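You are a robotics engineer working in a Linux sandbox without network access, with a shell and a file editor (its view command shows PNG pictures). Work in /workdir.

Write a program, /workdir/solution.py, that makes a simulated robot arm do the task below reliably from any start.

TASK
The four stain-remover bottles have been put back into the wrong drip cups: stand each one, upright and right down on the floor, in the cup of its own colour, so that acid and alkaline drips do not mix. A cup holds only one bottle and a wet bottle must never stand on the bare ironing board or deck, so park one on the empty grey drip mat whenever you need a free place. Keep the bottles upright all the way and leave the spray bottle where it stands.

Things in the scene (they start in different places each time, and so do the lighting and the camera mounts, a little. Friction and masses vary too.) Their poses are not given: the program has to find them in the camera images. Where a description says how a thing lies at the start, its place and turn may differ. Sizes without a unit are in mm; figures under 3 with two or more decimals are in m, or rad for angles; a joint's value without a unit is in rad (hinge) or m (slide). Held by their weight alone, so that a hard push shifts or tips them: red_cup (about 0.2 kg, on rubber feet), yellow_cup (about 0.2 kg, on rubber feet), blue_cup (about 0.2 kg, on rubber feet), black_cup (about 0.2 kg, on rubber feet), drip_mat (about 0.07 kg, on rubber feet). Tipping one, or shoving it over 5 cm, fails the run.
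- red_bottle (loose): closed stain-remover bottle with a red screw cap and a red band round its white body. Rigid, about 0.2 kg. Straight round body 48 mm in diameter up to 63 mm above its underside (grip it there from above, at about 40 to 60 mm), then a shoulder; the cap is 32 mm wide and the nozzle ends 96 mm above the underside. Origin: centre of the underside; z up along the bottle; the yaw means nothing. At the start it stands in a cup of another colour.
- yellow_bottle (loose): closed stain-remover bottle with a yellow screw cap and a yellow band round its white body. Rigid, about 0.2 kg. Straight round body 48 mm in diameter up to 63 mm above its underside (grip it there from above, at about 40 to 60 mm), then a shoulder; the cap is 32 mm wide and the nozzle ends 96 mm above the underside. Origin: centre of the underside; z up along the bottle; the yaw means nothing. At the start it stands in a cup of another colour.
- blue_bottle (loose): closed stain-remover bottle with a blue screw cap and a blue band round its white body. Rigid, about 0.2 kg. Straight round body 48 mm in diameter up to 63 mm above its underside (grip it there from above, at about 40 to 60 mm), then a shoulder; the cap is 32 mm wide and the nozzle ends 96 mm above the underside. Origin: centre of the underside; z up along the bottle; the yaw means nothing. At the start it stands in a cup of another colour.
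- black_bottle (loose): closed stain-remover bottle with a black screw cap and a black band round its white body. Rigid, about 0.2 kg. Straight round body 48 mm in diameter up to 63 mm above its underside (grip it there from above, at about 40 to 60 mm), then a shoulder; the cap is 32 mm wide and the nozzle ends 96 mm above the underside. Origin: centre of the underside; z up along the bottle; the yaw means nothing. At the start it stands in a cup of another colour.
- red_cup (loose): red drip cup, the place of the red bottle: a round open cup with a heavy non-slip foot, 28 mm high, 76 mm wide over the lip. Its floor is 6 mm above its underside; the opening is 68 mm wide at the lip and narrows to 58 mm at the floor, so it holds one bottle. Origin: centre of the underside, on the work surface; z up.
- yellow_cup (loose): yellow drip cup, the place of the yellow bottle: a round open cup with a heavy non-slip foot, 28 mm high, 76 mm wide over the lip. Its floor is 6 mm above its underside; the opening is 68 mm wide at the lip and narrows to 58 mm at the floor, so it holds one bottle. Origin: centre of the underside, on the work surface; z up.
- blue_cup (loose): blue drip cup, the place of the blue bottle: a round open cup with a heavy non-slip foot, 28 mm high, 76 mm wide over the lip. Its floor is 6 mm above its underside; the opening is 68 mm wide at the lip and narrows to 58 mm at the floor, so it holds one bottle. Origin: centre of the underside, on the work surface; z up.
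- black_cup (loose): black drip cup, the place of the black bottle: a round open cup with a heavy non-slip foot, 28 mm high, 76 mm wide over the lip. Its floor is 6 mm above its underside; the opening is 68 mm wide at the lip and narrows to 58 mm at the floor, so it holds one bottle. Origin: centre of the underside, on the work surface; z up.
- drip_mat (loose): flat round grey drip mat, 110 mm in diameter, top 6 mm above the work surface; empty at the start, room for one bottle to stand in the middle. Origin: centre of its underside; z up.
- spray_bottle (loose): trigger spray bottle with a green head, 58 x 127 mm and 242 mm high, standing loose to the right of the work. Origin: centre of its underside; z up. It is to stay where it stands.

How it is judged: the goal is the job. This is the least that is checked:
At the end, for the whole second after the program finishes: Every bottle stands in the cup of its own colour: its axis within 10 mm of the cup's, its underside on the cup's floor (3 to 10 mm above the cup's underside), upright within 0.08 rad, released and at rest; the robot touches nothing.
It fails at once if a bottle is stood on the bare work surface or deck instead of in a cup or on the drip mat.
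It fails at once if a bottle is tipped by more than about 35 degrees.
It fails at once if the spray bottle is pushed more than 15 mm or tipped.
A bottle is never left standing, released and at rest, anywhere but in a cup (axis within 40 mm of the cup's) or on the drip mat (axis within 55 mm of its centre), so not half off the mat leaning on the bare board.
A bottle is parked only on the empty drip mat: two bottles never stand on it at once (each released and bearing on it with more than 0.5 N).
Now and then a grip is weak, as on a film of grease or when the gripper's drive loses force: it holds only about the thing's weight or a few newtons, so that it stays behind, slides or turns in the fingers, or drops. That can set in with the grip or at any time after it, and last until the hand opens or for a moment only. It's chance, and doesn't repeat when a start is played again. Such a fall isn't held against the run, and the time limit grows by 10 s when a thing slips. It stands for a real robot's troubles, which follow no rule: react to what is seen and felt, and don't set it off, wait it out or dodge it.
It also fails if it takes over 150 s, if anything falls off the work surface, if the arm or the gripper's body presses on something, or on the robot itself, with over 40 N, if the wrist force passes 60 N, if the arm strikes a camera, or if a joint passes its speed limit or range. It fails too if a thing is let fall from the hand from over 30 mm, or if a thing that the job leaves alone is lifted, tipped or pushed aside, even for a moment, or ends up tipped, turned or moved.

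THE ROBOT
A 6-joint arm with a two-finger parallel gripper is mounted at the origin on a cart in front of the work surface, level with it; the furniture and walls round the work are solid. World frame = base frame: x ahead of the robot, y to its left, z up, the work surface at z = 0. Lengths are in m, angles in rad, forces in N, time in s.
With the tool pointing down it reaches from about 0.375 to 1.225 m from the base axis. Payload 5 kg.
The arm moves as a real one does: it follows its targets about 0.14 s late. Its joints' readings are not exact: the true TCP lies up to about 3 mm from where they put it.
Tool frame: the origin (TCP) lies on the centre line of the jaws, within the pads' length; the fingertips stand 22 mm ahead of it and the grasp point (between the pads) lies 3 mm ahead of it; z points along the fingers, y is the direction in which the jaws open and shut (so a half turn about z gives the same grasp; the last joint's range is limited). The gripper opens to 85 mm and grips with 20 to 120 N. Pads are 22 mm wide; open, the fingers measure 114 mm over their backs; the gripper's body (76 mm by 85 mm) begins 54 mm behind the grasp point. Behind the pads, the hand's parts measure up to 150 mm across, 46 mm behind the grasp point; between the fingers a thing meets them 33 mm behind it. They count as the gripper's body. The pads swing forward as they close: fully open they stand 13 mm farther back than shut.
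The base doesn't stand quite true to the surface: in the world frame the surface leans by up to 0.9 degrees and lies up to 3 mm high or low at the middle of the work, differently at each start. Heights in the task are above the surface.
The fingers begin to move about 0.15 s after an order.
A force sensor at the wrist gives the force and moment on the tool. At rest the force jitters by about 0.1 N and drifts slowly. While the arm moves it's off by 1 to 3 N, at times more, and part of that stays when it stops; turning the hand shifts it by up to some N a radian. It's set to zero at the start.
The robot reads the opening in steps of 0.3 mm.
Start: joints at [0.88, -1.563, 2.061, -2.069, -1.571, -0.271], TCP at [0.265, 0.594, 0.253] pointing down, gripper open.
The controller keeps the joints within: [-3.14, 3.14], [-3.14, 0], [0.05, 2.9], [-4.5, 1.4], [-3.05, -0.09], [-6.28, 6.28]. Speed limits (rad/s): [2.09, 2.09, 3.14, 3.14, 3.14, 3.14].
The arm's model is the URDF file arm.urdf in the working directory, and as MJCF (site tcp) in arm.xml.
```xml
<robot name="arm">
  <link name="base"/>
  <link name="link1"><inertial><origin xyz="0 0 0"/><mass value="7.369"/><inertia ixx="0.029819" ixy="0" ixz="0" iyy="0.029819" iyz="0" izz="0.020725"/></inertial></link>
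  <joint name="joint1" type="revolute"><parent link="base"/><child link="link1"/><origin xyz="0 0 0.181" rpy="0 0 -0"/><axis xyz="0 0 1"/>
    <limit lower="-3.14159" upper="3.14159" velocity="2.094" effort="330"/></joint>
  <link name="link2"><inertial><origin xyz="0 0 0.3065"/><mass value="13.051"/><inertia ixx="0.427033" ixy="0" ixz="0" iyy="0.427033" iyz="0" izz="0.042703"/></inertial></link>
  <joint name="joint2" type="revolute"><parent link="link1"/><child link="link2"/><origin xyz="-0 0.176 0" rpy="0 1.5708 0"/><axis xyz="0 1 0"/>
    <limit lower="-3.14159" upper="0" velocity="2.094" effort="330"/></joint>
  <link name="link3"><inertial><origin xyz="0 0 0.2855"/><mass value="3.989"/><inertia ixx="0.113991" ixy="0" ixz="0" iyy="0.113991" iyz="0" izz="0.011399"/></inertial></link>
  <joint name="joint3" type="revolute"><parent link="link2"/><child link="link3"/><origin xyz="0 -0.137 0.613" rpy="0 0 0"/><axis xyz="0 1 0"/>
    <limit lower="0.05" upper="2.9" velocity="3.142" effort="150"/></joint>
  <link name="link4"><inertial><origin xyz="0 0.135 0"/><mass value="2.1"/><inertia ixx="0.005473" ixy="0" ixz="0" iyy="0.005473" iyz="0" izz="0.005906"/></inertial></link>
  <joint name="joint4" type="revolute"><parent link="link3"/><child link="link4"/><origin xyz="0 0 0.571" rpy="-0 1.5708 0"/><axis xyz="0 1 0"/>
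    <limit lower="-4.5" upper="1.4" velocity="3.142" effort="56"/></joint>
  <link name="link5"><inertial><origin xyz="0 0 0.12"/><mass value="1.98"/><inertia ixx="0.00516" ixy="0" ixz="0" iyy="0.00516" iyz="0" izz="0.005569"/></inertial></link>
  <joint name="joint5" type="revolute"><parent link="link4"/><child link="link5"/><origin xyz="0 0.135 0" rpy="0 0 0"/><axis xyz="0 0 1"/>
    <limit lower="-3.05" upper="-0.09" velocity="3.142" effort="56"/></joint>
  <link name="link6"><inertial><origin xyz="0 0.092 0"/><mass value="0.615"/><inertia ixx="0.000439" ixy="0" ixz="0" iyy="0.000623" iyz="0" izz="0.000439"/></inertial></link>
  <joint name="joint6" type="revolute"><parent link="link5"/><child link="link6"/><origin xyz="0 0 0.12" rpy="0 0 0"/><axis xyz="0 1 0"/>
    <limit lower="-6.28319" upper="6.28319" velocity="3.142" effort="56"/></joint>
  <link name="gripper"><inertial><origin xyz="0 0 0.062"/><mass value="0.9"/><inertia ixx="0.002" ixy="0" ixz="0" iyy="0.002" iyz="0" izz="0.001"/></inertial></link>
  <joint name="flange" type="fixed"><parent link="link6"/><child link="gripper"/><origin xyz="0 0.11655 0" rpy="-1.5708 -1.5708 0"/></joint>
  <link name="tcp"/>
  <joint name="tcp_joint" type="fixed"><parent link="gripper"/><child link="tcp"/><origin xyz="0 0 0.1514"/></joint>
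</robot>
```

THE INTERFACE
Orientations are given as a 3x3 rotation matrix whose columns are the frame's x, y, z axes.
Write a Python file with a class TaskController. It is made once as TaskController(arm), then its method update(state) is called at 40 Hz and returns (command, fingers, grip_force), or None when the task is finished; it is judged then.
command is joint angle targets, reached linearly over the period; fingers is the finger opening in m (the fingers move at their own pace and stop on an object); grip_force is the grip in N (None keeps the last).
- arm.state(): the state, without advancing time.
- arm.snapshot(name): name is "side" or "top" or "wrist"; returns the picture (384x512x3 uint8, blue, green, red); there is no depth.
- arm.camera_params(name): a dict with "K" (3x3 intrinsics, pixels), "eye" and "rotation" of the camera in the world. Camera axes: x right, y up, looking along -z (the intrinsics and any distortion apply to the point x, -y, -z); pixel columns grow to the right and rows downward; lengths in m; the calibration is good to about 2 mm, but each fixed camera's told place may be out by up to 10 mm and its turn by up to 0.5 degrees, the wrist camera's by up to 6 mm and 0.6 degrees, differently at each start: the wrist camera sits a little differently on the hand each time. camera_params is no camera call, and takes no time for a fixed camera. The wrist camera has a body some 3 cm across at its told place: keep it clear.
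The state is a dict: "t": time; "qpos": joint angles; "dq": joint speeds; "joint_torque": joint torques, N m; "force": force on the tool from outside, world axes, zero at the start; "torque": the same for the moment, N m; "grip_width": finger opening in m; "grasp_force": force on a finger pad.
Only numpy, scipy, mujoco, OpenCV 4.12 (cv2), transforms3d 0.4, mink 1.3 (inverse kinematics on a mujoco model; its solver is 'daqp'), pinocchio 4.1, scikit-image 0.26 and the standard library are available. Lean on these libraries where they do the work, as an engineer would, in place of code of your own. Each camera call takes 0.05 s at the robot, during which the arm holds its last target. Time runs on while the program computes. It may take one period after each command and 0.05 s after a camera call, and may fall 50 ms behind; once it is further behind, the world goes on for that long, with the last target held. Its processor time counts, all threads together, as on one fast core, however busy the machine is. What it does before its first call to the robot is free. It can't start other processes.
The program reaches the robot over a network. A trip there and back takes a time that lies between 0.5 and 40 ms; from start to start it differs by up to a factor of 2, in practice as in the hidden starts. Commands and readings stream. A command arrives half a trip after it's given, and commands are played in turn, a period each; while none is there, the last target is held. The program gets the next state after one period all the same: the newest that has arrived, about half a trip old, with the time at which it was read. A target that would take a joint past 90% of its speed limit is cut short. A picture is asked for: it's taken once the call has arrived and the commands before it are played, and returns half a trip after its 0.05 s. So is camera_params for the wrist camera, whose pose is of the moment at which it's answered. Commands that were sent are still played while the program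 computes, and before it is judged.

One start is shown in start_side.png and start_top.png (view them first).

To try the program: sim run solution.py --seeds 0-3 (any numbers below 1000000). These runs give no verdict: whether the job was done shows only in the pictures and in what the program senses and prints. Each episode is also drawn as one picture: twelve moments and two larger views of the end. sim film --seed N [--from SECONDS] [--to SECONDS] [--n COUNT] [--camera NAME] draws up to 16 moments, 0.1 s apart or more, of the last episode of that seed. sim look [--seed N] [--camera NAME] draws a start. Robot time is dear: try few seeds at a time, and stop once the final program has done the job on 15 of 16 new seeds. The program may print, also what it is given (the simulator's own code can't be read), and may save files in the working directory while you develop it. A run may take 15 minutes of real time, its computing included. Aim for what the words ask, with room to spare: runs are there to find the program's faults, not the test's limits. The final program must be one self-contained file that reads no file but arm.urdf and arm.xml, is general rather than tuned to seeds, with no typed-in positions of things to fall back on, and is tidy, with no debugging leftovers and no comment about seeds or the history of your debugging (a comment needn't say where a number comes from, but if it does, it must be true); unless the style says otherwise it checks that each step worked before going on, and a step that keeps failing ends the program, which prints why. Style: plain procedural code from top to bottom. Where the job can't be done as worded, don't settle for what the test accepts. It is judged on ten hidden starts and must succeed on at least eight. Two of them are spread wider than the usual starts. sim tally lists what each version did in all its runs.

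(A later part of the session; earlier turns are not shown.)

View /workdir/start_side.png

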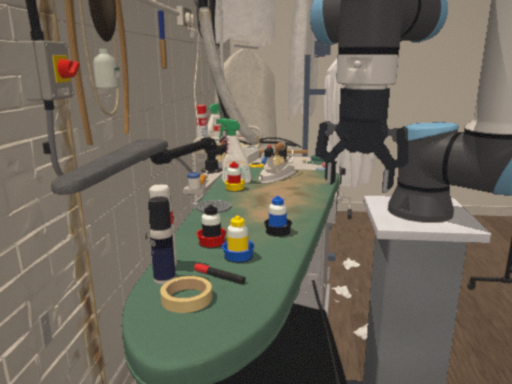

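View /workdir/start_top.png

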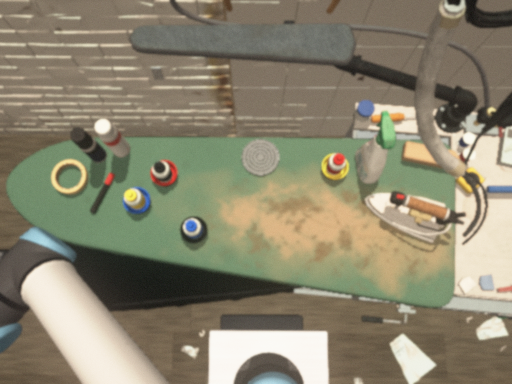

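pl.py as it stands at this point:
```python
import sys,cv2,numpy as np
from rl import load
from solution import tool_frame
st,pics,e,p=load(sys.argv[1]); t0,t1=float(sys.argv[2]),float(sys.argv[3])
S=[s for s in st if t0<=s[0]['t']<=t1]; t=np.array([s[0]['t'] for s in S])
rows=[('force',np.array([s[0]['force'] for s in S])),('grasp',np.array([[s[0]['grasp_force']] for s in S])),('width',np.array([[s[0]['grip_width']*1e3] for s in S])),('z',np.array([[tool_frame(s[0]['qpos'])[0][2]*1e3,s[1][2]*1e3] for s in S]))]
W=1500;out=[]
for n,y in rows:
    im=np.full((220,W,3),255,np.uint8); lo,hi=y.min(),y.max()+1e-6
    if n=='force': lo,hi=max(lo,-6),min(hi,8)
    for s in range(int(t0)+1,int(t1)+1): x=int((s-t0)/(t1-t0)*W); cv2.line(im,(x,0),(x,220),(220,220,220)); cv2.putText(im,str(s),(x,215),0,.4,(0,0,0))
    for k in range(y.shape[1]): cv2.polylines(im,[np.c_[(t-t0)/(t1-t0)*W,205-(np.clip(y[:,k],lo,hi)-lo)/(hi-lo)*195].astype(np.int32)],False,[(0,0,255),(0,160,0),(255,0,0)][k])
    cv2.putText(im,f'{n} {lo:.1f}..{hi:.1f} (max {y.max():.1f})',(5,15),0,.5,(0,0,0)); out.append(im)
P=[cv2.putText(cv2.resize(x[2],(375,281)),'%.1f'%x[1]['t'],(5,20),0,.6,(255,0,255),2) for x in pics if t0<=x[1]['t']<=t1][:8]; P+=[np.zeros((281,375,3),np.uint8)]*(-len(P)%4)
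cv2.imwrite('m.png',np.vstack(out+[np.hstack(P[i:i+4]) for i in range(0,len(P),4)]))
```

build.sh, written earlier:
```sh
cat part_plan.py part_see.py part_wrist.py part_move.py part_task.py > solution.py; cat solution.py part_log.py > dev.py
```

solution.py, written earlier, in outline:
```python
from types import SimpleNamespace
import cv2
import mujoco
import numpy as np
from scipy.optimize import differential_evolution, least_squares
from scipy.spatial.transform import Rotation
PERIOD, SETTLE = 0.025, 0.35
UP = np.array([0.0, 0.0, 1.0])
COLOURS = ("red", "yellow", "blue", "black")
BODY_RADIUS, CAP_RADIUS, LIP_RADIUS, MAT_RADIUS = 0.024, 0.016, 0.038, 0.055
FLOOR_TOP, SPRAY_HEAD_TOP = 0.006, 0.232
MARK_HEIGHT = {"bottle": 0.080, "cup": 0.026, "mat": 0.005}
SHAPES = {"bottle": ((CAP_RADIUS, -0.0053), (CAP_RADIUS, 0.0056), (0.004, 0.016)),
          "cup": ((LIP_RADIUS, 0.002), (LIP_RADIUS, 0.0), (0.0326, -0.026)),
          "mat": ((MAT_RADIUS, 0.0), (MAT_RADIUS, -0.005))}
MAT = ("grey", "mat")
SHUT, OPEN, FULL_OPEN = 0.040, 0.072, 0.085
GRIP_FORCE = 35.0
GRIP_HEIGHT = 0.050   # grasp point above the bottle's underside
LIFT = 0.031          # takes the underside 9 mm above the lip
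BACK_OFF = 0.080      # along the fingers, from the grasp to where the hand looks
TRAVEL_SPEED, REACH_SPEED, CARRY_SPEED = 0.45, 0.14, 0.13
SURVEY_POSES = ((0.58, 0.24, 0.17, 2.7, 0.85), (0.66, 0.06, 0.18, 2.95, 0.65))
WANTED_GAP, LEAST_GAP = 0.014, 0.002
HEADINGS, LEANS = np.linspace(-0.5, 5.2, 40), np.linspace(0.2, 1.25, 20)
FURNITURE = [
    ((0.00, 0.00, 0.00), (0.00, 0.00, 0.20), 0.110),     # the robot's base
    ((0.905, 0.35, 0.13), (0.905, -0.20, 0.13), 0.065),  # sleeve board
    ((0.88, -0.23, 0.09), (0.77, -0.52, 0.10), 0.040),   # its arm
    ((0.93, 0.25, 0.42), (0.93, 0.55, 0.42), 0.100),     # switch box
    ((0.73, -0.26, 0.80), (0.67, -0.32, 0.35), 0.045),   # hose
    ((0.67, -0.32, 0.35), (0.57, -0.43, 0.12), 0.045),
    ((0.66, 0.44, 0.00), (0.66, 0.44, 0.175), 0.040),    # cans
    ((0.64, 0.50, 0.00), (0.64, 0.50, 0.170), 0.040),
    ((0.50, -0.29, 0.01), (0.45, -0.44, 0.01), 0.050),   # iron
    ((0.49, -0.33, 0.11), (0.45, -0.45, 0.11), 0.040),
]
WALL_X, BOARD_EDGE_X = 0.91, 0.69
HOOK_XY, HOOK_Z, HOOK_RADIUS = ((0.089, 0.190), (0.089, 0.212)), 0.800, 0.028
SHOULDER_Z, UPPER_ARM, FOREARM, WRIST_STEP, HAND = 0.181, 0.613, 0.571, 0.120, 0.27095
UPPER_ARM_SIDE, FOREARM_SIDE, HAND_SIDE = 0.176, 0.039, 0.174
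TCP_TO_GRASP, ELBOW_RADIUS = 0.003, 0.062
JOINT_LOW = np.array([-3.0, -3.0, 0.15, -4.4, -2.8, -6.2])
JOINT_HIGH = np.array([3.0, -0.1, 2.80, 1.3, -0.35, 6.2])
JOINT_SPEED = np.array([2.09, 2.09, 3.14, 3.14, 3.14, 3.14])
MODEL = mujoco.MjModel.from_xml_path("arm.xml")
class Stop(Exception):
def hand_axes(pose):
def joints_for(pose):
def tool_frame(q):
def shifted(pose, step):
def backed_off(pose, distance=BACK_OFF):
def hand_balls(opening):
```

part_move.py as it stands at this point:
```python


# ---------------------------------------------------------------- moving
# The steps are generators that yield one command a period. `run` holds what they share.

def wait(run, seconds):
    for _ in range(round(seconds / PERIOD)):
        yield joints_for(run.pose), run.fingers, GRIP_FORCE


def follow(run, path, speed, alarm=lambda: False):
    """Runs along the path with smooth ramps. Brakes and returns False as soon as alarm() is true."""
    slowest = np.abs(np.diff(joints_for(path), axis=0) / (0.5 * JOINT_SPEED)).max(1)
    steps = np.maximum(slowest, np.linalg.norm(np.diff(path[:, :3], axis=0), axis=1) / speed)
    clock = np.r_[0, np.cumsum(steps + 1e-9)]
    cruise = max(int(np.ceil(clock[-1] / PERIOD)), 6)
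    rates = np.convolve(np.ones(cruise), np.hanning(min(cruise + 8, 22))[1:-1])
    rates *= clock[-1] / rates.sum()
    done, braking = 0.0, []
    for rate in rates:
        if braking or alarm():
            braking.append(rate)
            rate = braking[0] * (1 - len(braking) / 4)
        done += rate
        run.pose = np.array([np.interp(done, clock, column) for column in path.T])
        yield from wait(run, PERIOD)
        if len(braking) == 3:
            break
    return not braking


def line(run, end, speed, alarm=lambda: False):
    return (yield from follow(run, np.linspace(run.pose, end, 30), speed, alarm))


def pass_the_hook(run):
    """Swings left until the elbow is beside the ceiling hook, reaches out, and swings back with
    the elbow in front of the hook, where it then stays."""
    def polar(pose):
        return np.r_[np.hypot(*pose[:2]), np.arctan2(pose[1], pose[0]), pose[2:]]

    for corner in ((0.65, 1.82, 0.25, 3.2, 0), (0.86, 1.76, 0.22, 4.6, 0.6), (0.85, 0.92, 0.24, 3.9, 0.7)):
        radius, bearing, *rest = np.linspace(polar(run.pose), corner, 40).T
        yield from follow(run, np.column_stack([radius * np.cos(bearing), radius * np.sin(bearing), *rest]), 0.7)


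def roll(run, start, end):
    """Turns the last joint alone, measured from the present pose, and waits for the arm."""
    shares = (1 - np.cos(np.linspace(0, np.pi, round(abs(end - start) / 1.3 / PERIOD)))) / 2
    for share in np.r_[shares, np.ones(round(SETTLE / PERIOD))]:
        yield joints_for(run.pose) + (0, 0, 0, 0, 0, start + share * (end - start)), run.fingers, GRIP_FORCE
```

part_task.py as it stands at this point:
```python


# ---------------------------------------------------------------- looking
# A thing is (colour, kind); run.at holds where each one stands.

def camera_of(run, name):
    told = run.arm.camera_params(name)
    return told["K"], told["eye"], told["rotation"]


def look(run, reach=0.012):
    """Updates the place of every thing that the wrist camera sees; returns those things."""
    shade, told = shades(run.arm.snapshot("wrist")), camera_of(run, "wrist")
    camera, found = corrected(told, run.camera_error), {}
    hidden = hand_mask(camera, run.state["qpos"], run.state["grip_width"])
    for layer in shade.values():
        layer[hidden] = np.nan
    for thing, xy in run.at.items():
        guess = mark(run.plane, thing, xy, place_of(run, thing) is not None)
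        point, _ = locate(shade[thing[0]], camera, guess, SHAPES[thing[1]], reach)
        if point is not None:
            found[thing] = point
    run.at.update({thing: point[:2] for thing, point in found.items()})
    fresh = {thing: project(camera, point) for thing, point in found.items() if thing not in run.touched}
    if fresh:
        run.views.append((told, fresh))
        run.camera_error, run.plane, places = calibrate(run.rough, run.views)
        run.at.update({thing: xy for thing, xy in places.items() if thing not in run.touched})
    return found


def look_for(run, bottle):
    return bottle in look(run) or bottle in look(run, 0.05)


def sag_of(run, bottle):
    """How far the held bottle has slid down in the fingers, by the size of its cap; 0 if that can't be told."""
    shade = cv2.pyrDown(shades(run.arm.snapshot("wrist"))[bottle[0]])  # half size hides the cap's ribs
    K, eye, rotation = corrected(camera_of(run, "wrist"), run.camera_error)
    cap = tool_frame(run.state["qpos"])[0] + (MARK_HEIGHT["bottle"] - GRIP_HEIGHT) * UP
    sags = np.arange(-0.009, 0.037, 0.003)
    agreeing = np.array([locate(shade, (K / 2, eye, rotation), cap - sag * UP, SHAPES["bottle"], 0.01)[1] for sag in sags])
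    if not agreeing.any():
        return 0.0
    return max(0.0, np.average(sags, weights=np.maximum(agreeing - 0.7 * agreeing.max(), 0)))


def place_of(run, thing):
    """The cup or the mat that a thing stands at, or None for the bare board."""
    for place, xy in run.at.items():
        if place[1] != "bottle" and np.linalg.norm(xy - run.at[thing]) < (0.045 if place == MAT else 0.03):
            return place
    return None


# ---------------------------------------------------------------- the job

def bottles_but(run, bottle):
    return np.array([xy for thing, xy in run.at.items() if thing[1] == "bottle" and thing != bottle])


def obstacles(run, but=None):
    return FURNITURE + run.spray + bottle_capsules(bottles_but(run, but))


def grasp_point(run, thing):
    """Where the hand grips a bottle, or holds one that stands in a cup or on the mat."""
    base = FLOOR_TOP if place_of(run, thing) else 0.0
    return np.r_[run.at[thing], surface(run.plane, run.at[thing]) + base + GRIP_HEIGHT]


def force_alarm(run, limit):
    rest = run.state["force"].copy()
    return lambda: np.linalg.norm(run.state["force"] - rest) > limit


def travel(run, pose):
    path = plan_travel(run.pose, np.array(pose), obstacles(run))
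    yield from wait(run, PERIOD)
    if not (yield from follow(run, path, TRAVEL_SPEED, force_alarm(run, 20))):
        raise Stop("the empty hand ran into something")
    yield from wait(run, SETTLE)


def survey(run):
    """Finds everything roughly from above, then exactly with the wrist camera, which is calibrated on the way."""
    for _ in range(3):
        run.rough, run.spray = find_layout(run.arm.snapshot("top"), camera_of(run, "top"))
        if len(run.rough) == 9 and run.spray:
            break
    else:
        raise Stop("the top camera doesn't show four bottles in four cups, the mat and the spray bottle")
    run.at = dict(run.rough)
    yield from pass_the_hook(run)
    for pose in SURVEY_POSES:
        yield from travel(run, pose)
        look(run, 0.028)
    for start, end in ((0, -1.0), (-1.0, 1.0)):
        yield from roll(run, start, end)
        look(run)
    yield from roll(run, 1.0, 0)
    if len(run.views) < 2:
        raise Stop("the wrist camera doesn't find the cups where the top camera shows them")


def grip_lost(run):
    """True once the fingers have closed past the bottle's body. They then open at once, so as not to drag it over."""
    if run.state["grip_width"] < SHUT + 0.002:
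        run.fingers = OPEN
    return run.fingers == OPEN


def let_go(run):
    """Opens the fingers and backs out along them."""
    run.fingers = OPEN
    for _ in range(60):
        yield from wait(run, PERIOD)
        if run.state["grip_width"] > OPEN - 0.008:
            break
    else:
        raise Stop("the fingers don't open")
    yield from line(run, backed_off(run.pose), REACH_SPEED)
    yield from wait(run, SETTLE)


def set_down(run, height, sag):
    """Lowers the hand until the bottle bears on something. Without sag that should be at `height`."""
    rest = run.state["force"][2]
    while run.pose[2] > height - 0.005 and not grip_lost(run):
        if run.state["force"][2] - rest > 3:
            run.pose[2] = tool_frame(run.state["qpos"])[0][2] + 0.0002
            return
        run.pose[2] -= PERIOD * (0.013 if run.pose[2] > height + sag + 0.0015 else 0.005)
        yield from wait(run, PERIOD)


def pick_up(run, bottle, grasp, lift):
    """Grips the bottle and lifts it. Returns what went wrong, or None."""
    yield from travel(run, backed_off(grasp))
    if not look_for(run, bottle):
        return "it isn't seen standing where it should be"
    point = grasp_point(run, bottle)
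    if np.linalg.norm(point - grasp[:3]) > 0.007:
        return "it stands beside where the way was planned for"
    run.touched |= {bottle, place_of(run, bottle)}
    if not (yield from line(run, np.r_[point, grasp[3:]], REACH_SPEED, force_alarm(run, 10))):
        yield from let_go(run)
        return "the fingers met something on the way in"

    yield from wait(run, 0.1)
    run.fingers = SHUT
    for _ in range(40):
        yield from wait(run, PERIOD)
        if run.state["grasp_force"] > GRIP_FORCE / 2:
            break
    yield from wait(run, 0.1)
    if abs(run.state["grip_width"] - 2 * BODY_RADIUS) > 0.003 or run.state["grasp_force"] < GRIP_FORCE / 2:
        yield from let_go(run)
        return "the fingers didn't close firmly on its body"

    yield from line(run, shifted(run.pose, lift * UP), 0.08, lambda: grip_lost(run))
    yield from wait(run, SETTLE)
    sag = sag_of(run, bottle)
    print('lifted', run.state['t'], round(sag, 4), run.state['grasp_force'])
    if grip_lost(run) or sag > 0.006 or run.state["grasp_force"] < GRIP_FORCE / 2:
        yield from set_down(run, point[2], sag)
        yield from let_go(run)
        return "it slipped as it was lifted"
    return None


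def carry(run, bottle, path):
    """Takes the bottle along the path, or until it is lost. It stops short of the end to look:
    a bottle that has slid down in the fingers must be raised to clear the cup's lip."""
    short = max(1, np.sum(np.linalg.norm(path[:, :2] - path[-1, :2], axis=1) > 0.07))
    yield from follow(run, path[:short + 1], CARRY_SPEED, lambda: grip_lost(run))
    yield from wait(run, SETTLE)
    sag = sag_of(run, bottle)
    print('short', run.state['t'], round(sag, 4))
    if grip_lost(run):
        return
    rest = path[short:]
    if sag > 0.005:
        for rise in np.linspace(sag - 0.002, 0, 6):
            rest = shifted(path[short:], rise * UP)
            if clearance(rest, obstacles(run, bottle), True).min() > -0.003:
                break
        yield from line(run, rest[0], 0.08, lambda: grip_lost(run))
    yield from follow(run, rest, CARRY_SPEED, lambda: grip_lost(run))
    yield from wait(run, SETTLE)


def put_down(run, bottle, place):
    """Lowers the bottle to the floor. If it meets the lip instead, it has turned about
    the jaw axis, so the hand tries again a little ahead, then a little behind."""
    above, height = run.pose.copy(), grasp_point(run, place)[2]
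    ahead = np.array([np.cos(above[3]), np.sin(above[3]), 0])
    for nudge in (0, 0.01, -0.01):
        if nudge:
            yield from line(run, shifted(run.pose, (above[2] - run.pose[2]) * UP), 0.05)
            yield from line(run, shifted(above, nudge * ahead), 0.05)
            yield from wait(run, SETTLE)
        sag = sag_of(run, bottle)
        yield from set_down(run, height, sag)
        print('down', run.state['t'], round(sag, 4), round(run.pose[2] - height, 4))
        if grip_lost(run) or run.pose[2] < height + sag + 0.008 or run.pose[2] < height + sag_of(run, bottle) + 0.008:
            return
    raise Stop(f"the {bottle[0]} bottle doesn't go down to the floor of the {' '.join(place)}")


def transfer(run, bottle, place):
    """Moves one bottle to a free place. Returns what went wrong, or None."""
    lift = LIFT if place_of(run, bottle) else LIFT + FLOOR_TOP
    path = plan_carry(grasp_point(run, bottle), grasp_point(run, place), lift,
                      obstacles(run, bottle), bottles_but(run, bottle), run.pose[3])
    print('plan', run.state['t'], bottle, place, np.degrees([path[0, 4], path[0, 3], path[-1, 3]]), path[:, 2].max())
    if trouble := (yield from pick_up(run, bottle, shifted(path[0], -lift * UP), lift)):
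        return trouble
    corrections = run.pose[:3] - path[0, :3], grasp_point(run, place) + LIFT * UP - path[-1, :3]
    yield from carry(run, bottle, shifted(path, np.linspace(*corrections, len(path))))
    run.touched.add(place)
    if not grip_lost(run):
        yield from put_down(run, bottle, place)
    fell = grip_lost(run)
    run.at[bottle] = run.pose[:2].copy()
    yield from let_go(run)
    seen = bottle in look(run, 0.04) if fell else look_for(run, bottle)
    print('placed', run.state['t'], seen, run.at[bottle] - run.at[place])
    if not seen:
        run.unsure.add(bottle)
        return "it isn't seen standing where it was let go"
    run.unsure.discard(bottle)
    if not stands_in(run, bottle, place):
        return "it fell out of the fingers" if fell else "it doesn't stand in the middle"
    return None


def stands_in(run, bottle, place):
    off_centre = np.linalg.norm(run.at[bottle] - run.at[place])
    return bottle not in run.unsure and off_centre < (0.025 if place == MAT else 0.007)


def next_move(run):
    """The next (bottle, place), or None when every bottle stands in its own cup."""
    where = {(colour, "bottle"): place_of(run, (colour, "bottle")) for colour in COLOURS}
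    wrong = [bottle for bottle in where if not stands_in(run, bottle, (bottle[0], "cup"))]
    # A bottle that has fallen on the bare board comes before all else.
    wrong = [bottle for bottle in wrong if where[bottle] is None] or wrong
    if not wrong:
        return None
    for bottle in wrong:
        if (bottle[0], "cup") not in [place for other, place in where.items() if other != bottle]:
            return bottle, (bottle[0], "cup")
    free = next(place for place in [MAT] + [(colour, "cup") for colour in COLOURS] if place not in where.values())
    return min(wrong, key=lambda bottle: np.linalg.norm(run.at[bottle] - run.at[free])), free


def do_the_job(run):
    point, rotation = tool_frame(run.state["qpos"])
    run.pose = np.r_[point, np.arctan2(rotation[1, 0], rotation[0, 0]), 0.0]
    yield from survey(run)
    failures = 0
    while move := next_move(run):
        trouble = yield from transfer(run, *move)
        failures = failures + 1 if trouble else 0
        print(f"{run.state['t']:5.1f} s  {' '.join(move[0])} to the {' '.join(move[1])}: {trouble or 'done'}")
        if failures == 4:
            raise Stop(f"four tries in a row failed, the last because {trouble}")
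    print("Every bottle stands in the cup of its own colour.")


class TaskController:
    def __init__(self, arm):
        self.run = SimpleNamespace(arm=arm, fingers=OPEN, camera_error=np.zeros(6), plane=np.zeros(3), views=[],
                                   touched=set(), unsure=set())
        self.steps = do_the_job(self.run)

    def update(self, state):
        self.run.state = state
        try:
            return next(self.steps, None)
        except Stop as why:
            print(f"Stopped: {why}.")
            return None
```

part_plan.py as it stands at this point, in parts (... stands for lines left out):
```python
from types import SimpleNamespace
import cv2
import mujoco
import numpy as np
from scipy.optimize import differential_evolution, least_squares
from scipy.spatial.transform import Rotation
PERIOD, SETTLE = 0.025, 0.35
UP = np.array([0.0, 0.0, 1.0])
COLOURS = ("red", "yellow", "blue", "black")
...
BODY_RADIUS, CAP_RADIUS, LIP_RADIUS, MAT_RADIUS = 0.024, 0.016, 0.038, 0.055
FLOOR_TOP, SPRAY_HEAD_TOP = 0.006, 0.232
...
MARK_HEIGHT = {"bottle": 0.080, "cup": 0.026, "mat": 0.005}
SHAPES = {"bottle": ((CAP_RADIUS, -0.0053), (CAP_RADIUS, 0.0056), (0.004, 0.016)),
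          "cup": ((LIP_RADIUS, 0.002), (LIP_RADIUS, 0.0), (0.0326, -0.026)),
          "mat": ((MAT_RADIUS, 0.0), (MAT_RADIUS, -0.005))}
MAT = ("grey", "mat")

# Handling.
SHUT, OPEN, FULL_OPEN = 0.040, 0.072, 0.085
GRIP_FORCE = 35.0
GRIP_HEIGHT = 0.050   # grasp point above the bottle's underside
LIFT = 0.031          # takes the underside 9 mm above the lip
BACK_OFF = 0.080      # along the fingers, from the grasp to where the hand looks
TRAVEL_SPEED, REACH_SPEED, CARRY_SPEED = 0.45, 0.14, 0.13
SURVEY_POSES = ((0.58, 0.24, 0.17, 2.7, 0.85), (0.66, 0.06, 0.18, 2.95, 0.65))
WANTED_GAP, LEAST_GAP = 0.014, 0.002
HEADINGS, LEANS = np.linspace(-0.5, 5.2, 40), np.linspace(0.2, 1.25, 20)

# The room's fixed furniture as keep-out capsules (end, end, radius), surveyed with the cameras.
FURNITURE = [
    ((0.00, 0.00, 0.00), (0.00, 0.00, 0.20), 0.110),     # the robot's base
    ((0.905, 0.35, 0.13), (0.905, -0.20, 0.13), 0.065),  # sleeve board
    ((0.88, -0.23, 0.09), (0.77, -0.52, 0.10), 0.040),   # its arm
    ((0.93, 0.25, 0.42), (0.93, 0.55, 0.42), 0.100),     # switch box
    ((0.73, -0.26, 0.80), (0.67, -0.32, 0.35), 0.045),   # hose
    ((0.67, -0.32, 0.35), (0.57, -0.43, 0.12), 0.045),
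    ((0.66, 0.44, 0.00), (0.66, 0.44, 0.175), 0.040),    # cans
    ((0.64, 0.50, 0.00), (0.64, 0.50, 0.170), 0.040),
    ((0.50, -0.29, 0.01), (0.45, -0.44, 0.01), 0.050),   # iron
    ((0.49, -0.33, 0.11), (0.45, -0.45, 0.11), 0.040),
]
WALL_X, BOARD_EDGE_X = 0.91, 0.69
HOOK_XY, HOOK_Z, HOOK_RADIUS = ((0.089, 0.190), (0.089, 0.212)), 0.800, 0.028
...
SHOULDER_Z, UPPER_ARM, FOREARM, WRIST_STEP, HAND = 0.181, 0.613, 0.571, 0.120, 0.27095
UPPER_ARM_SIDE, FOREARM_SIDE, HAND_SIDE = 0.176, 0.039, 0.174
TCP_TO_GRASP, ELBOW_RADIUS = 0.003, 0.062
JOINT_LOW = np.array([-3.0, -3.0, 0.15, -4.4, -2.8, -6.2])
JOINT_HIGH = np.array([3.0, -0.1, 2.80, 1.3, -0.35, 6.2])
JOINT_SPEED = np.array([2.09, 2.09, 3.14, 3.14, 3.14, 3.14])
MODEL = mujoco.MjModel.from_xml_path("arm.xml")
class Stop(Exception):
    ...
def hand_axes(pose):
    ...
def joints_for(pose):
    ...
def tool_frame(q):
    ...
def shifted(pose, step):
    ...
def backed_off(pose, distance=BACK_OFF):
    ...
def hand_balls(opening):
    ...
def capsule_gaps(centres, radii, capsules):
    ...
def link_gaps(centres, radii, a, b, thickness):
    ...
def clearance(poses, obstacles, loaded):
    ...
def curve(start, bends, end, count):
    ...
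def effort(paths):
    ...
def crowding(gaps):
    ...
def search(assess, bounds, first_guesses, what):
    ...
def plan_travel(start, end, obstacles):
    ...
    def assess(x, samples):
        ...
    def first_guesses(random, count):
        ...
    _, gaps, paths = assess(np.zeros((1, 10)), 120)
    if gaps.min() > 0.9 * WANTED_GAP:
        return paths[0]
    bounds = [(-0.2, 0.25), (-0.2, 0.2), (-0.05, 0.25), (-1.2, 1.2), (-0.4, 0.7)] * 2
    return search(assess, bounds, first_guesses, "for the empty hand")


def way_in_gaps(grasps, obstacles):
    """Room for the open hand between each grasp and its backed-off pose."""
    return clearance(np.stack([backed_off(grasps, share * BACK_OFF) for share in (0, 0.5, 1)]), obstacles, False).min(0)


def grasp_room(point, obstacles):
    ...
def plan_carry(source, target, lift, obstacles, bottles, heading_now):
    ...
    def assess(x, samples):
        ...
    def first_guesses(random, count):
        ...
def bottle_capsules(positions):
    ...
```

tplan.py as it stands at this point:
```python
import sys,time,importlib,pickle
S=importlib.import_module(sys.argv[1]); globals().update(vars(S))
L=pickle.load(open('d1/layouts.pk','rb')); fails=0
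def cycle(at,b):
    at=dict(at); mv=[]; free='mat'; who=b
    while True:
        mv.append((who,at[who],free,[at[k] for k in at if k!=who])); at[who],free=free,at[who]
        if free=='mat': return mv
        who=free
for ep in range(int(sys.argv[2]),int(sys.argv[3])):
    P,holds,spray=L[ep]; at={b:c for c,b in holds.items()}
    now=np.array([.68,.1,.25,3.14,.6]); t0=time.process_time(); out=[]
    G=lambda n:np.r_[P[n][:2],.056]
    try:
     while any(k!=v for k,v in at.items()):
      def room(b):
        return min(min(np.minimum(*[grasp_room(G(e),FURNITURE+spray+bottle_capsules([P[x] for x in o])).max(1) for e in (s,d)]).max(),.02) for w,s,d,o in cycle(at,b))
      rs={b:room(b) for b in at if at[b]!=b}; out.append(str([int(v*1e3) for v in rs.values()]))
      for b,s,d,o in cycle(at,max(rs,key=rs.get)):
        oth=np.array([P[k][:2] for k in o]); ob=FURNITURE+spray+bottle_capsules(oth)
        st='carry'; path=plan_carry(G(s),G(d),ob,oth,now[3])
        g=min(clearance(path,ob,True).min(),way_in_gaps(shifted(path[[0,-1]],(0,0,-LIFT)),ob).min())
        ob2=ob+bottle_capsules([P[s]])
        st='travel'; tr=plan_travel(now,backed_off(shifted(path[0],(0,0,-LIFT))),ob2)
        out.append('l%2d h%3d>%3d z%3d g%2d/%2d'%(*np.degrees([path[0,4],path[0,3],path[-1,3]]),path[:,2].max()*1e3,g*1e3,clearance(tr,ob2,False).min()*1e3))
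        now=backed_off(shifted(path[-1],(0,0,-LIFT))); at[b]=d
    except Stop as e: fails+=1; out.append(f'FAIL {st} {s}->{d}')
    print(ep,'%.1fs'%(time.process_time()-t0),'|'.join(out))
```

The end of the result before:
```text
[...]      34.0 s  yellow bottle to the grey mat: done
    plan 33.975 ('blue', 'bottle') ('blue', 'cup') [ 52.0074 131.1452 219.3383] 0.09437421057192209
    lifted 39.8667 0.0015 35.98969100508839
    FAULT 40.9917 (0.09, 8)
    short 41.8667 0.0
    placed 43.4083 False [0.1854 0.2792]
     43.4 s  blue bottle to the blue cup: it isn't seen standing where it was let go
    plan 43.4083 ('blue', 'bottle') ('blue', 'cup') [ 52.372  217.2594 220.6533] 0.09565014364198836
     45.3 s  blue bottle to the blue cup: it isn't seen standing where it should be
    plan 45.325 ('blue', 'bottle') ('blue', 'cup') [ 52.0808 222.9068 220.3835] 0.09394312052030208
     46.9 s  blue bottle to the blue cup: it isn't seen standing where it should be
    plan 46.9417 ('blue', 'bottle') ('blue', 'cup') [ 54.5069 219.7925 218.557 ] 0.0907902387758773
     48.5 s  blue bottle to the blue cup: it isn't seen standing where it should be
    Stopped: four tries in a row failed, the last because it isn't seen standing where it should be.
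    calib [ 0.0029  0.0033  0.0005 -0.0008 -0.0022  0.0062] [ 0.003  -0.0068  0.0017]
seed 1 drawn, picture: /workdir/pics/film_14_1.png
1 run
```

```bash
cd /workdir; python pl.py 262658 39 46; sim film --seed 1 --from 40.9 --to 42.4 --n 16 --camera wrist
```

View /workdir/m.png

```text
picture: /workdir/pics/part_1_1.png
```

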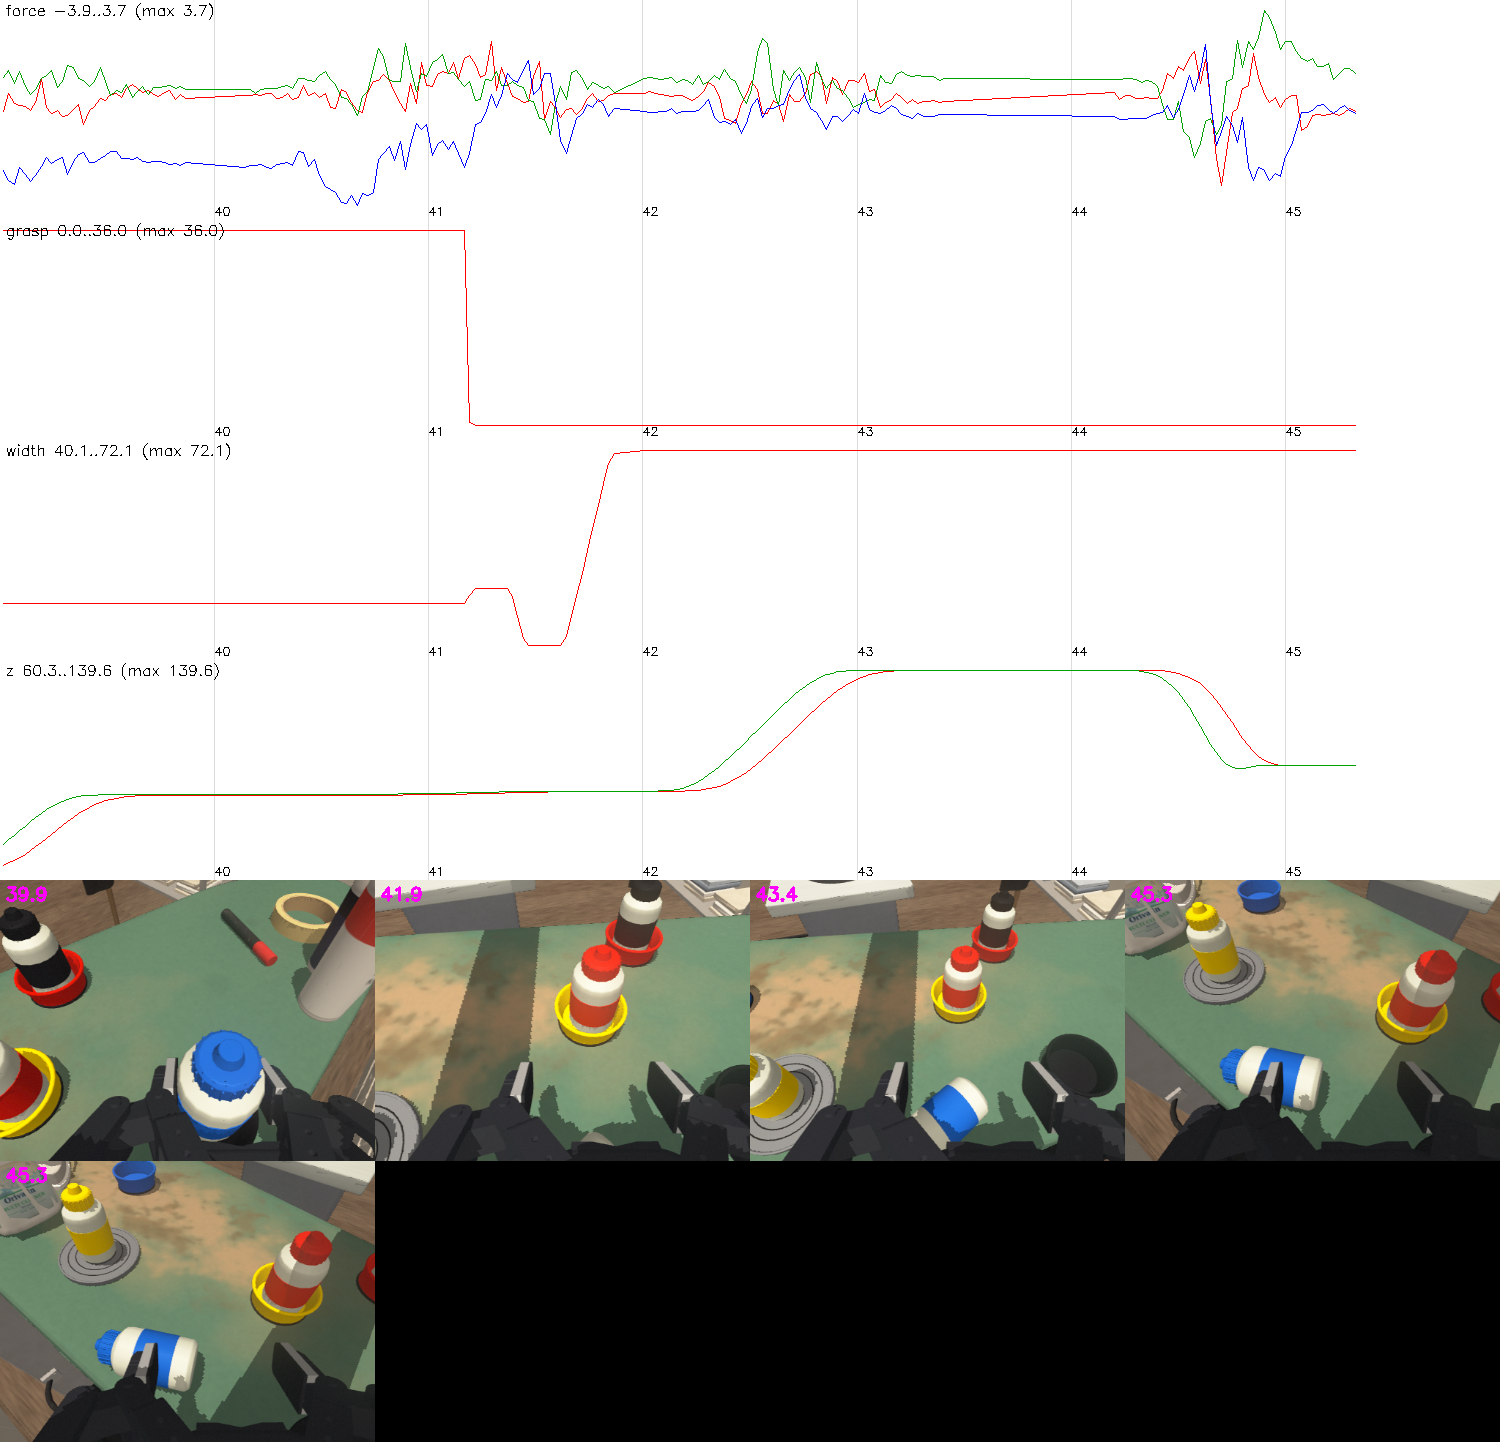

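```bash
cd /workdir; python - <<'E'
s=open('part_move.py').read()
a=s.index("def follow"); b=s.index("def line")
s=s[:a]+'''def follow(run, path, speed, alarm=lambda: False):
    """Runs along the path with smooth ramps. If alarm() comes true it returns False, having
    taken back the last few commands, which the lagging arm has not yet carried out."""
    slowest = np.abs(np.diff(joints_for(path), axis=0) / (0.5 * JOINT_SPEED)).max(1)
    steps = np.maximum(slowest, np.linalg.norm(np.diff(path[:, :3], axis=0), axis=1) / speed)
    clock = np.r_[0, np.cumsum(steps + 1e-9)]
    cruise = max(int(np.ceil(clock[-1] / PERIOD)), 6)
    progress = np.cumsum(np.convolve(np.ones(cruise), np.hanning(min(cruise + 8, 22))[1:-1]))
    poses = np.column_stack([np.interp(progress * clock[-1] / progress[-1], clock, column) for column in path.T])
    for index, pose in enumerate(poses):
        if alarm():
            for run.pose in poses[:index][::-1][:8]:
                yield from wait(run, PERIOD)
            return False
        run.pose = pose
        yield from wait(run, PERIOD)
    return True


'''+s[b:]
s=s.replace("""            for run.pose in poses[:index][::-1][:8]:
""","""            for earlier in poses[:index][::-1][:8]:
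                run.pose = earlier
""")
open('part_move.py','w').write(s)
s=open('part_task.py').read()
a=s.index("def carry("); b=s.index("def put_down")
s=s[:a]+'''def carry(run, bottle, path):
    """Takes the bottle along the path, or until it is lost. The hand stops to look whenever the grip changes,
    and short of the end: a bottle that has slid down in the fingers must be raised to clear the cup's lip."""
    short = np.sum(np.linalg.norm(path[:, :2] - path[-1, :2], axis=1) > 0.07)
    index, rise = 0, 0.0
    for _ in range(8):
        end = short if index < short else len(path) - 1
        leg = np.vstack([run.pose, shifted(path[index:end + 1], rise * UP)])
        arrived = yield from follow(run, leg, CARRY_SPEED, grip_alarm(run))
        yield from wait(run, SETTLE)
        if grip_lost(run) or (arrived and end > short):
            return
        index = end if arrived else np.linalg.norm(path[:, :2] - run.pose[:2], axis=1).argmin()
        sag = sag_of(run, bottle)
        print('short', run.state['t'], arrived, round(sag, 4), run.state['grasp_force'], run.state['grip_width'])
        if sag > 0.005:
            for rise in np.linspace(sag - 0.002, 0, 6):
                if clearance(shifted(path[index:], rise * UP), obstacles(run, bottle), True).min() > -0.003:
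                    break
    raise Stop(f"the grip on the {bottle[0]} bottle keeps changing")


'''+s[b:]
s=s.replace('''def let_go(run):''','''def grip_alarm(run):
    width, force = run.state["grip_width"], run.state["grasp_force"]
    return lambda: grip_lost(run) or abs(run.state["grip_width"] - width) > 0.0012 or run.state["grasp_force"] < force / 2 - 2


def let_go(run):''')
s=s.replace("shifted(run.pose, lift * UP), 0.08, lambda: grip_lost(run))","shifted(run.pose, lift * UP), 0.08)")
open('part_task.py','w').write(s)
E
sed -i 's/0.45, 0.14, 0.13/0.45, 0.14, 0.11/' part_plan.py; sh build.sh
(cat dev.py; echo "FAULTS={1:(0.09,8),3:(0.12,2),5:(0.05,8)}"; cat part_fault.py) > fault.py; sim run fault.py --seeds 1
```

```text
seed 1: stopped at 21.62 s: the arm or the gripper's body pressed on something with over 40 N (arm upper on ceiling_chain_c1) (21.62 s, 1.68 s of it while the program computed)
  peaks (forces smoothed over 0.04 s; joint_speed as a share of its limit): {'wrist_N': 9.36, 'joint_speed': 0.64}
  printed:
    logs/262658.pk
    plan 13.1 ('yellow', 'bottle') ('grey', 'mat') [45.329  63.6868  1.1563] 0.09099903026928466
    lifted 18.6083 0.0 36.08303003478795
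    FAULT 19.9333 (0.09, 8)
seed 1 drawn, picture: /workdir/pics/film_15_1.png
1 run
```

```bash
cd /workdir; python - <<'E'
s=open('part_plan.py').read()
s=s.replace('''def way_in_gaps''','''def plan_retreat(start, obstacles):
    """Where the open hand backs out to: along the fingers if there is room, else flatter, shorter or turning."""
    flatter, lean, heading, shorter = np.reshape(np.meshgrid(
        (0, 0.3, 0.6), (0, 0.1, 0.2, 0.35), (0, -0.25, 0.25, -0.5, 0.5), (0, 0.2, 0.4)), (4, -1))
    slope = np.minimum(start[4] + flatter, 1.5)
    way = np.c_[-np.sin(slope) * np.cos(start[3]), -np.sin(slope) * np.sin(start[3]), np.cos(slope)]
    ends = start + np.c_[BACK_OFF * (1 - shorter[:, None]) * way, heading, lean]
    gaps = clearance(np.linspace(start, ends, 5)[1:], obstacles, False).min(0)
    best = np.argmin(flatter + lean + np.abs(heading) + 3 * shorter + 200 * np.maximum(WANTED_GAP / 2 - gaps, 0))
    if gaps[best] < -0.005:
        raise Stop("there is no room to back the hand out")
    return ends[best]


def way_in_gaps''')
open('part_plan.py','w').write(s)
s=open('part_task.py').read()
s=s.replace('def let_go(run):\n    """Opens the fingers and backs out along them."""','def let_go(run, bottle):\n    """Opens the fingers and backs out."""').replace("let_go(run)","let_go(run, bottle)").replace("line(run, backed_off(run.pose), REACH_SPEED)","line(run, plan_retreat(run.pose, obstacles(run, bottle)), REACH_SPEED)")
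open('part_task.py','w').write(s)
E
sh build.sh
cat > tplan.py <<'E'
import sys,time,pickle
from solution import *
L=pickle.load(open('d1/layouts.pk','rb'))
for ep in range(int(sys.argv[1]),int(sys.argv[2])):
    P,holds,spray=L[ep]
    run=SimpleNamespace(at={MAT:P['mat']},unsure=set(),plane=np.zeros(3),spray=spray,pose=np.array(SURVEY_POSES[1]))
    spray[:]=[(a,b,r) for a,b,r in spray]
    for c,b in holds.items(): run.at[c,'cup']=run.at[b,'bottle']=P[c]
    out=['sv%d'%(clearance(np.array(SURVEY_POSES),obstacles(run),False).min()*1e3)]
    try:
      while mv:=next_move(run):
        b,d=mv; ob=obstacles(run,b)
        path=plan_carry(grasp_point(run,b),grasp_point(run,d),LIFT,ob,bottles_but(run,b),run.pose[3])
        g=min(clearance(path,ob,True).min(),way_in_gaps(shifted(path[[0,-1]],-LIFT*UP),ob).min())
        tr=plan_travel(run.pose,backed_off(shifted(path[0],-LIFT*UP)),obstacles(run))
        rg=[]
        for p in path[::17]:
            try: rg.append(clearance(np.linspace(p,plan_retreat(p,ob),10),ob,False).min())
            except Stop: rg.append(-.099)
        out.append('l%2d z%3d g%2d/%2d r%2d'%(np.degrees(path[0,4]),path[:,2].max()*1e3,g*1e3,clearance(tr,obstacles(run),False).min()*1e3,min(rg)*1e3))
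        run.pose=plan_retreat(shifted(path[-1],-LIFT*UP),ob); run.at[b]=run.at[d]
    except Stop as e: out.append(f'FAIL {e}')
    print(ep,'|'.join(out))
E
export OMP_NUM_THREADS=1; for a in 1 16 31 46; do python tplan.py $a $((a+15)) > d1/o$a.txt & done; wait; cat d1/o{1,16,31,46}.txt
```

```text
1 sv33|l46 z 88 g14/16 r 9|l46 z 91 g14/20 r10|l57 z 87 g14/13 r14|l57 z 88 g13/27 r13|l42 z 87 g14/15 r13
2 sv33|l52 z 89 g15/33 r15|l51 z 87 g14/17 r14|l52 z 98 g12/15 r 8|l22 z 88 g14/13 r17|l51 z 93 g14/13 r14
3 sv33|l54 z 88 g14/33 r14|l61 z100 g12/13 r12|l40 z 89 g14/13 r 9|l42 z 87 g14/14 r13|l41 z 87 g14/19 r10
4 sv33|l46 z 88 g17/33 r17|l29 z 88 g14/15 r 9|l50 z 87 g14/14 r12|l54 z 88 g13/11 r 8|l46 z 88 g14/11 r14
5 sv33|l50 z 88 g15/16 r15|l30 z 87 g16/16 r 6|l51 z 87 g14/14 r14|l50 z 89 g13/13 r14|l50 z 89 g14/15 r 8|l51 z 98 g 6/15 r 6
6 sv33|l44 z 88 g14/33 r14|l33 z 88 g15/18 r 7|l47 z 89 g10/14 r 5|l61 z 88 g16/13 r13|l66 z123 g10/13 r 6
7 sv33|l43 z 88 g15/33 r15|l50 z 87 g15/14 r15|l51 z 89 g15/13 r13|l33 z 87 g14/15 r11|l34 z 91 g15/22 r10
8 sv33|l51 z 88 g16/33 r16|l51 z 87 g15/22 r15|l41 z 88 g14/14 r 7|l52 z 87 g14/14 r14|l51 z 88 g14/15 r16|l20 z 88 g14/13 r 8
9 sv33|l33 z 89 g14/33 r11|l56 z151 g12/14 r 7|l66 z127 g13/13 r12|l34 z 90 g14/14 r12|l47 z 88 g14/15 r13|l69 z 88 g15/13 r15
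10 sv33|l31 z 88 g14/23 r 8|l42 z102 g14/14 r15|l45 z102 g12/14 r14|l54 z 87 g14/13 r14|l53 z 88 g15/14 r15
11 sv33|l44 z 87 g14/33 r14|l33 z 88 g15/21 r 7|l38 z 92 g13/15 r 6|l43 z 87 g15/25 r19|l52 z106 g13/14 r14
12 sv33|l37 z 87 g14/31 r10|l37 z 87 g14/12 r10|l46 z 87 g18/13 r18|l54 z 87 g14/10 r 6|l61 z120 g12/13 r12
13 sv33|l41 z 88 g15/33 r 9|l38 z 87 g14/21 r10|l42 z 87 g14/20 r12|l53 z113 g13/14 r13|l54 z101 g13/14 r12|l42 z 92 g15/14 r12
14 sv33|l46 z 87 g15/33 r15|l46 z 88 g15/28 r15|l35 z 88 g14/14 r10|l49 z 89 g18/17 r 8|l48 z 88 g14/16 r10|l36 z 88 g14/16 r11
15 sv33|l26 z 87 g15/33 r 8|l51 z110 g12/15 r12|l52 z 87 g14/13 r14|l47 z 88 g15/23 r15|l46 z 87 g14/15 r14|l32 z 87 g14/14 r 9
16 sv33|l37 z 88 g14/29 r 7|l37 z 87 g17/15 r11|l37 z 88 g14/22 r 9|l52 z 87 g14/17 r14|l52 z 87 g15/18 r15|l47 z 88 g14/15 r13
17 sv33|l42 z 89 g14/13 r12|l42 z 87 g14/27 r12|l30 z 87 g21/15 r 8|l56 z 87 g15/13 r15|l56 z133 g12/14 r14
18 sv33|l41 z 88 g16/25 r15|l34 z 89 g14/18 r14|l38 z127 g11/15 r11|l42 z 90 g16/14 r 6|l42 z 87 g14/14 r14
19 sv33|l43 z 87 g14/33 r 7|l44 z108 g13/16 r 5|l26 z 87 g14/14 r 9|l42 z 87 g19/13 r18|l41 z 87 g14/21 r11|l38 z 89 g14/14 r11
20 sv33|l47 z 91 g15/15 r10|l44 z 87 g14/15 r13|l47 z 88 g14/14 r10|l46 z 96 g13/14 r 9|l34 z 88 g14/13 r 9|l48 z129 g13/14 r 6
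21 sv33|l41 z 88 g15/22 r11|l56 z152 g12/15 r 4|l60 z 93 g12/14 r12|l41 z 88 g14/15 r11|l40 z 88 g16/26 r14|l42 z 90 g13/14 r 8
22 sv33|l38 z 88 g14/31 r 9|l47 z 87 g14/14 r15|l47 z125 g13/14 r 7|l47 z 88 g13/13 r13|l44 z101 g11/15 r11
23 sv33|l53 z 90 g13/14 r13|l51 z 90 g14/13 r14|l40 z 97 g14/18 r12|l35 z 87 g14/14 r 7|l39 z 87 g17/15 r13
24 sv33|l45 z 88 g15/15 r16|l45 z 92 g14/14 r12|l40 z 87 g15/14 r14|l44 z103 g14/22 r14|l32 z 88 g16/15 r 6|l46 z 94 g14/19 r16
25 sv33|l43 z 87 g14/17 r 7|l69 z 92 g12/12 r 7|l54 z 87 g14/14 r14|l26 z 87 g16/23 r 5|l33 z 88 g14/15 r 6|l38 z 96 g14/16 r12
26 sv33|l45 z 87 g15/23 r15|l47 z 88 g14/14 r14|l47 z 91 g13/14 r 9|l62 z 96 g14/16 r 8|l71 z 93 g13/21 r14
27 sv33|l41 z 87 g14/27 r11|l38 z100 g12/14 r10|l40 z 88 g14/14 r11|l57 z 89 g12/18 r13|l55 z 87 g14/12 r15|l41 z 91 g17/15 r16
28 sv33|l27 z 88 g20/21 r 6|l42 z 95 g 8/14 r 8|l66 z 89 g14/12 r12|l29 z 87 g14/16 r14|l56 z 88 g14/13 r 9|l59 z120 g13/16 r14
29 sv33|l40 z 88 g13/33 r11|l40 z 88 g14/13 r11|l35 z 89 g14/14 r 9|l39 z 88 g15/16 r12|l60 z101 g12/15 r 6|l51 z 88 g15/14 r 6
30 sv33|l48 z 87 g14/30 r14|l48 z 89 g14/16 r14|l54 z 92 g15/15 r 6|l26 z 88 g14/14 r 6|l35 z 89 g12/16 r 7
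31 sv33|l23 z 87 g14/14 r11|l45 z 88 g14/14 r13|l45 z 88 g15/16 r14|l34 z 88 g15/14 r 9|l52 z 87 g15/15 r 5|l60 z 90 g13/14 r 6
32 sv33|l52 z 87 g18/14 r17|l51 z126 g10/13 r10|l43 z 87 g14/14 r12|l26 z 87 g14/14 r 6|l32 z 88 g14/14 r 6
33 sv33|l48 z 88 g13/14 r13|l49 z 89 g14/36 r 7|l43 z 87 g14/15 r14|l47 z 88 g14/17 r14|l46 z 92 g14/17 r14|l43 z 96 g14/25 r14
34 sv33|l36 z 88 g14/33 r 9|l60 z 87 g15/16 r 9|l58 z 89 g13/14 r11|l55 z 87 g15/27 r15|l55 z 87 g14/13 r14|l40 z104 g15/25 r 7
35 sv33|l44 z 87 g13/21 r13|l26 z 87 g16/15 r 8|l46 z 87 g10/14 r10|l61 z 89 g14/16 r 7|l63 z119 g13/15 r14|l59 z 88 g14/13 r 7
36 sv33|l43 z 87 g13/26 r 9|l25 z 88 g15/15 r 7|l45 z146 g10/11 r 6|l46 z 94 g13/18 r13|l45 z 91 g14/21 r13|l55 z116 g13/15 r14
37 sv33|l32 z 87 g14/24 r10|l55 z 91 g14/14 r14|l54 z 87 g14/14 r14|l44 z 89 g14/16 r11|l47 z107 g15/14 r16
38 sv33|l42 z 88 g14/33 r11|l42 z 93 g14/15 r13|l62 z 96 g11/14 r13|l58 z 87 g15/15 r15|l37 z 89 g16/14 r13
39 sv33|l48 z 88 g16/33 r16|l32 z 87 g14/28 r 9|l50 z 90 g14/14 r15|l49 z 88 g14/14 r12|l55 z 89 g15/19 r15|l55 z 88 g14/14 r14
40 sv33|l25 z 87 g15/15 r 6|l30 z 89 g14/16 r 6|l30 z 88 g16/18 r 9|l54 z 89 g14/16 r 8|l56 z 88 g18/12 r18|l54 z113 g14/14 r16
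41 sv33|l34 z 88 g15/21 r 9|l31 z 88 g14/14 r 8|l34 z 87 g15/15 r 6|l45 z 87 g13/14 r13|l59 z 87 g14/15 r14|l71 z 88 g 7/16 r 7
42 sv33|l37 z 88 g14/31 r10|l55 z 87 g14/17 r14|l58 z 97 g14/14 r15|l40 z134 g12/14 r-1|l40 z 90 g15/16 r 8
43 sv33|l44 z 87 g14/33 r10|l43 z 87 g16/19 r15|l39 z 87 g13/20 r 7|l48 z 87 g16/19 r16|l48 z 88 g15/14 r15
44 sv33|l32 z 87 g14/33 r13|l33 z 87 g14/15 r 7|l52 z 89 g19/13 r14|l58 z 91 g13/13 r 5|l51 z 88 g14/13 r14
45 sv33|l31 z 87 g14/23 r 9|l39 z 88 g14/15 r 9|l47 z109 g14/16 r 7|l38 z 88 g14/14 r 6|l53 z 87 g15/14 r15|l53 z 88 g15/14 r 7
46 sv33|l46 z 87 g15/25 r14|l36 z 88 g15/15 r10|l45 z116 g13/13 r 8|l52 z119 g13/16 r13|l50 z108 g11/13 r12
47 sv33|l38 z 87 g14/28 r 9|l27 z 89 g16/12 r 8|l35 z133 g14/15 r12|l56 z 94 g11/14 r10|l49 z 88 g14/13 r13
48 sv33|l40 z 87 g14/33 r10|l39 z 90 g14/22 r 9|l21 z 88 g14/14 r 8|l49 z 87 g15/14 r15|l60 z 87 g14/21 r14|l61 z 91 g13/13 r 5
49 sv33|l54 z 90 g15/13 r 8|l62 z102 g10/13 r 9|l59 z 91 g13/14 r15|l44 z 88 g14/14 r13|l25 z 88 g17/14 r 7|l46 z 89 g 9/14 r 9
50 sv33|l40 z 88 g14/32 r 9|l39 z 87 g14/25 r 8|l46 z 88 g14/15 r14|l49 z 87 g13/14 r13|l49 z 87 g15/16 r15
51 sv33|l51 z 87 g14/16 r13|l39 z 93 g13/14 r 9|l41 z 89 g15/14 r12|l48 z 95 g13/18 r13|l51 z 89 g13/15 r13
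52 sv33|l41 z 88 g15/20 r 7|l24 z 88 g14/14 r 6|l42 z 89 g14/14 r14|l49 z 87 g14/14 r14|l53 z 88 g16/13 r 8|l47 z104 g12/15 r 9
53 sv33|l27 z 87 g15/33 r10|l52 z 88 g13/10 r 6|l66 z 88 g13/14 r 6|l47 z 87 g14/15 r13|l35 z 89 g15/15 r 7
54 sv33|l29 z 88 g14/31 r 8|l36 z 88 g17/15 r12|l40 z 87 g14/14 r13|l60 z 92 g11/11 r11|l63 z 87 g14/14 r14
55 sv33|l50 z 89 g14/33 r14|l28 z 89 g14/15 r14|l42 z102 g13/14 r13|l51 z 87 g15/13 r14|l53 z110 g 7/14 r 6
56 sv33|l47 z 88 g14/32 r 8|l46 z 94 g13/13 r14|l28 z 88 g16/14 r10|l47 z 87 g15/15 r15|l47 z 88 g16/17 r16|l37 z 90 g13/20 r 8
57 sv33|l48 z 87 g14/33 r14|l41 z 97 g13/14 r 7|l57 z115 g11/14 r11|l48 z 87 g14/15 r 6|l40 z 89 g14/13 r12|l48 z 88 g13/13 r14
58 sv33|l34 z 88 g16/27 r 7|l50 z 89 g14/13 r14|l51 z 97 g15/23 r10|l33 z 89 g17/14 r 7|l48 z 87 g16/13 r16|l52 z 94 g14/14 r 3
59 sv33|l44 z 87 g14/33 r10|l46 z106 g13/13 r14|l25 z 93 g13/14 r 6|l26 z 87 g13/13 r 8|l52 z 87 g13/15 r 9|l40 z 91 g 9/15 r 4
60 sv33|l37 z 87 g17/33 r 8|l33 z 89 g14/18 r 8|l54 z 88 g14/14 r 7|l50 z 87 g14/14 r14|l44 z 89 g14/18 r14
```

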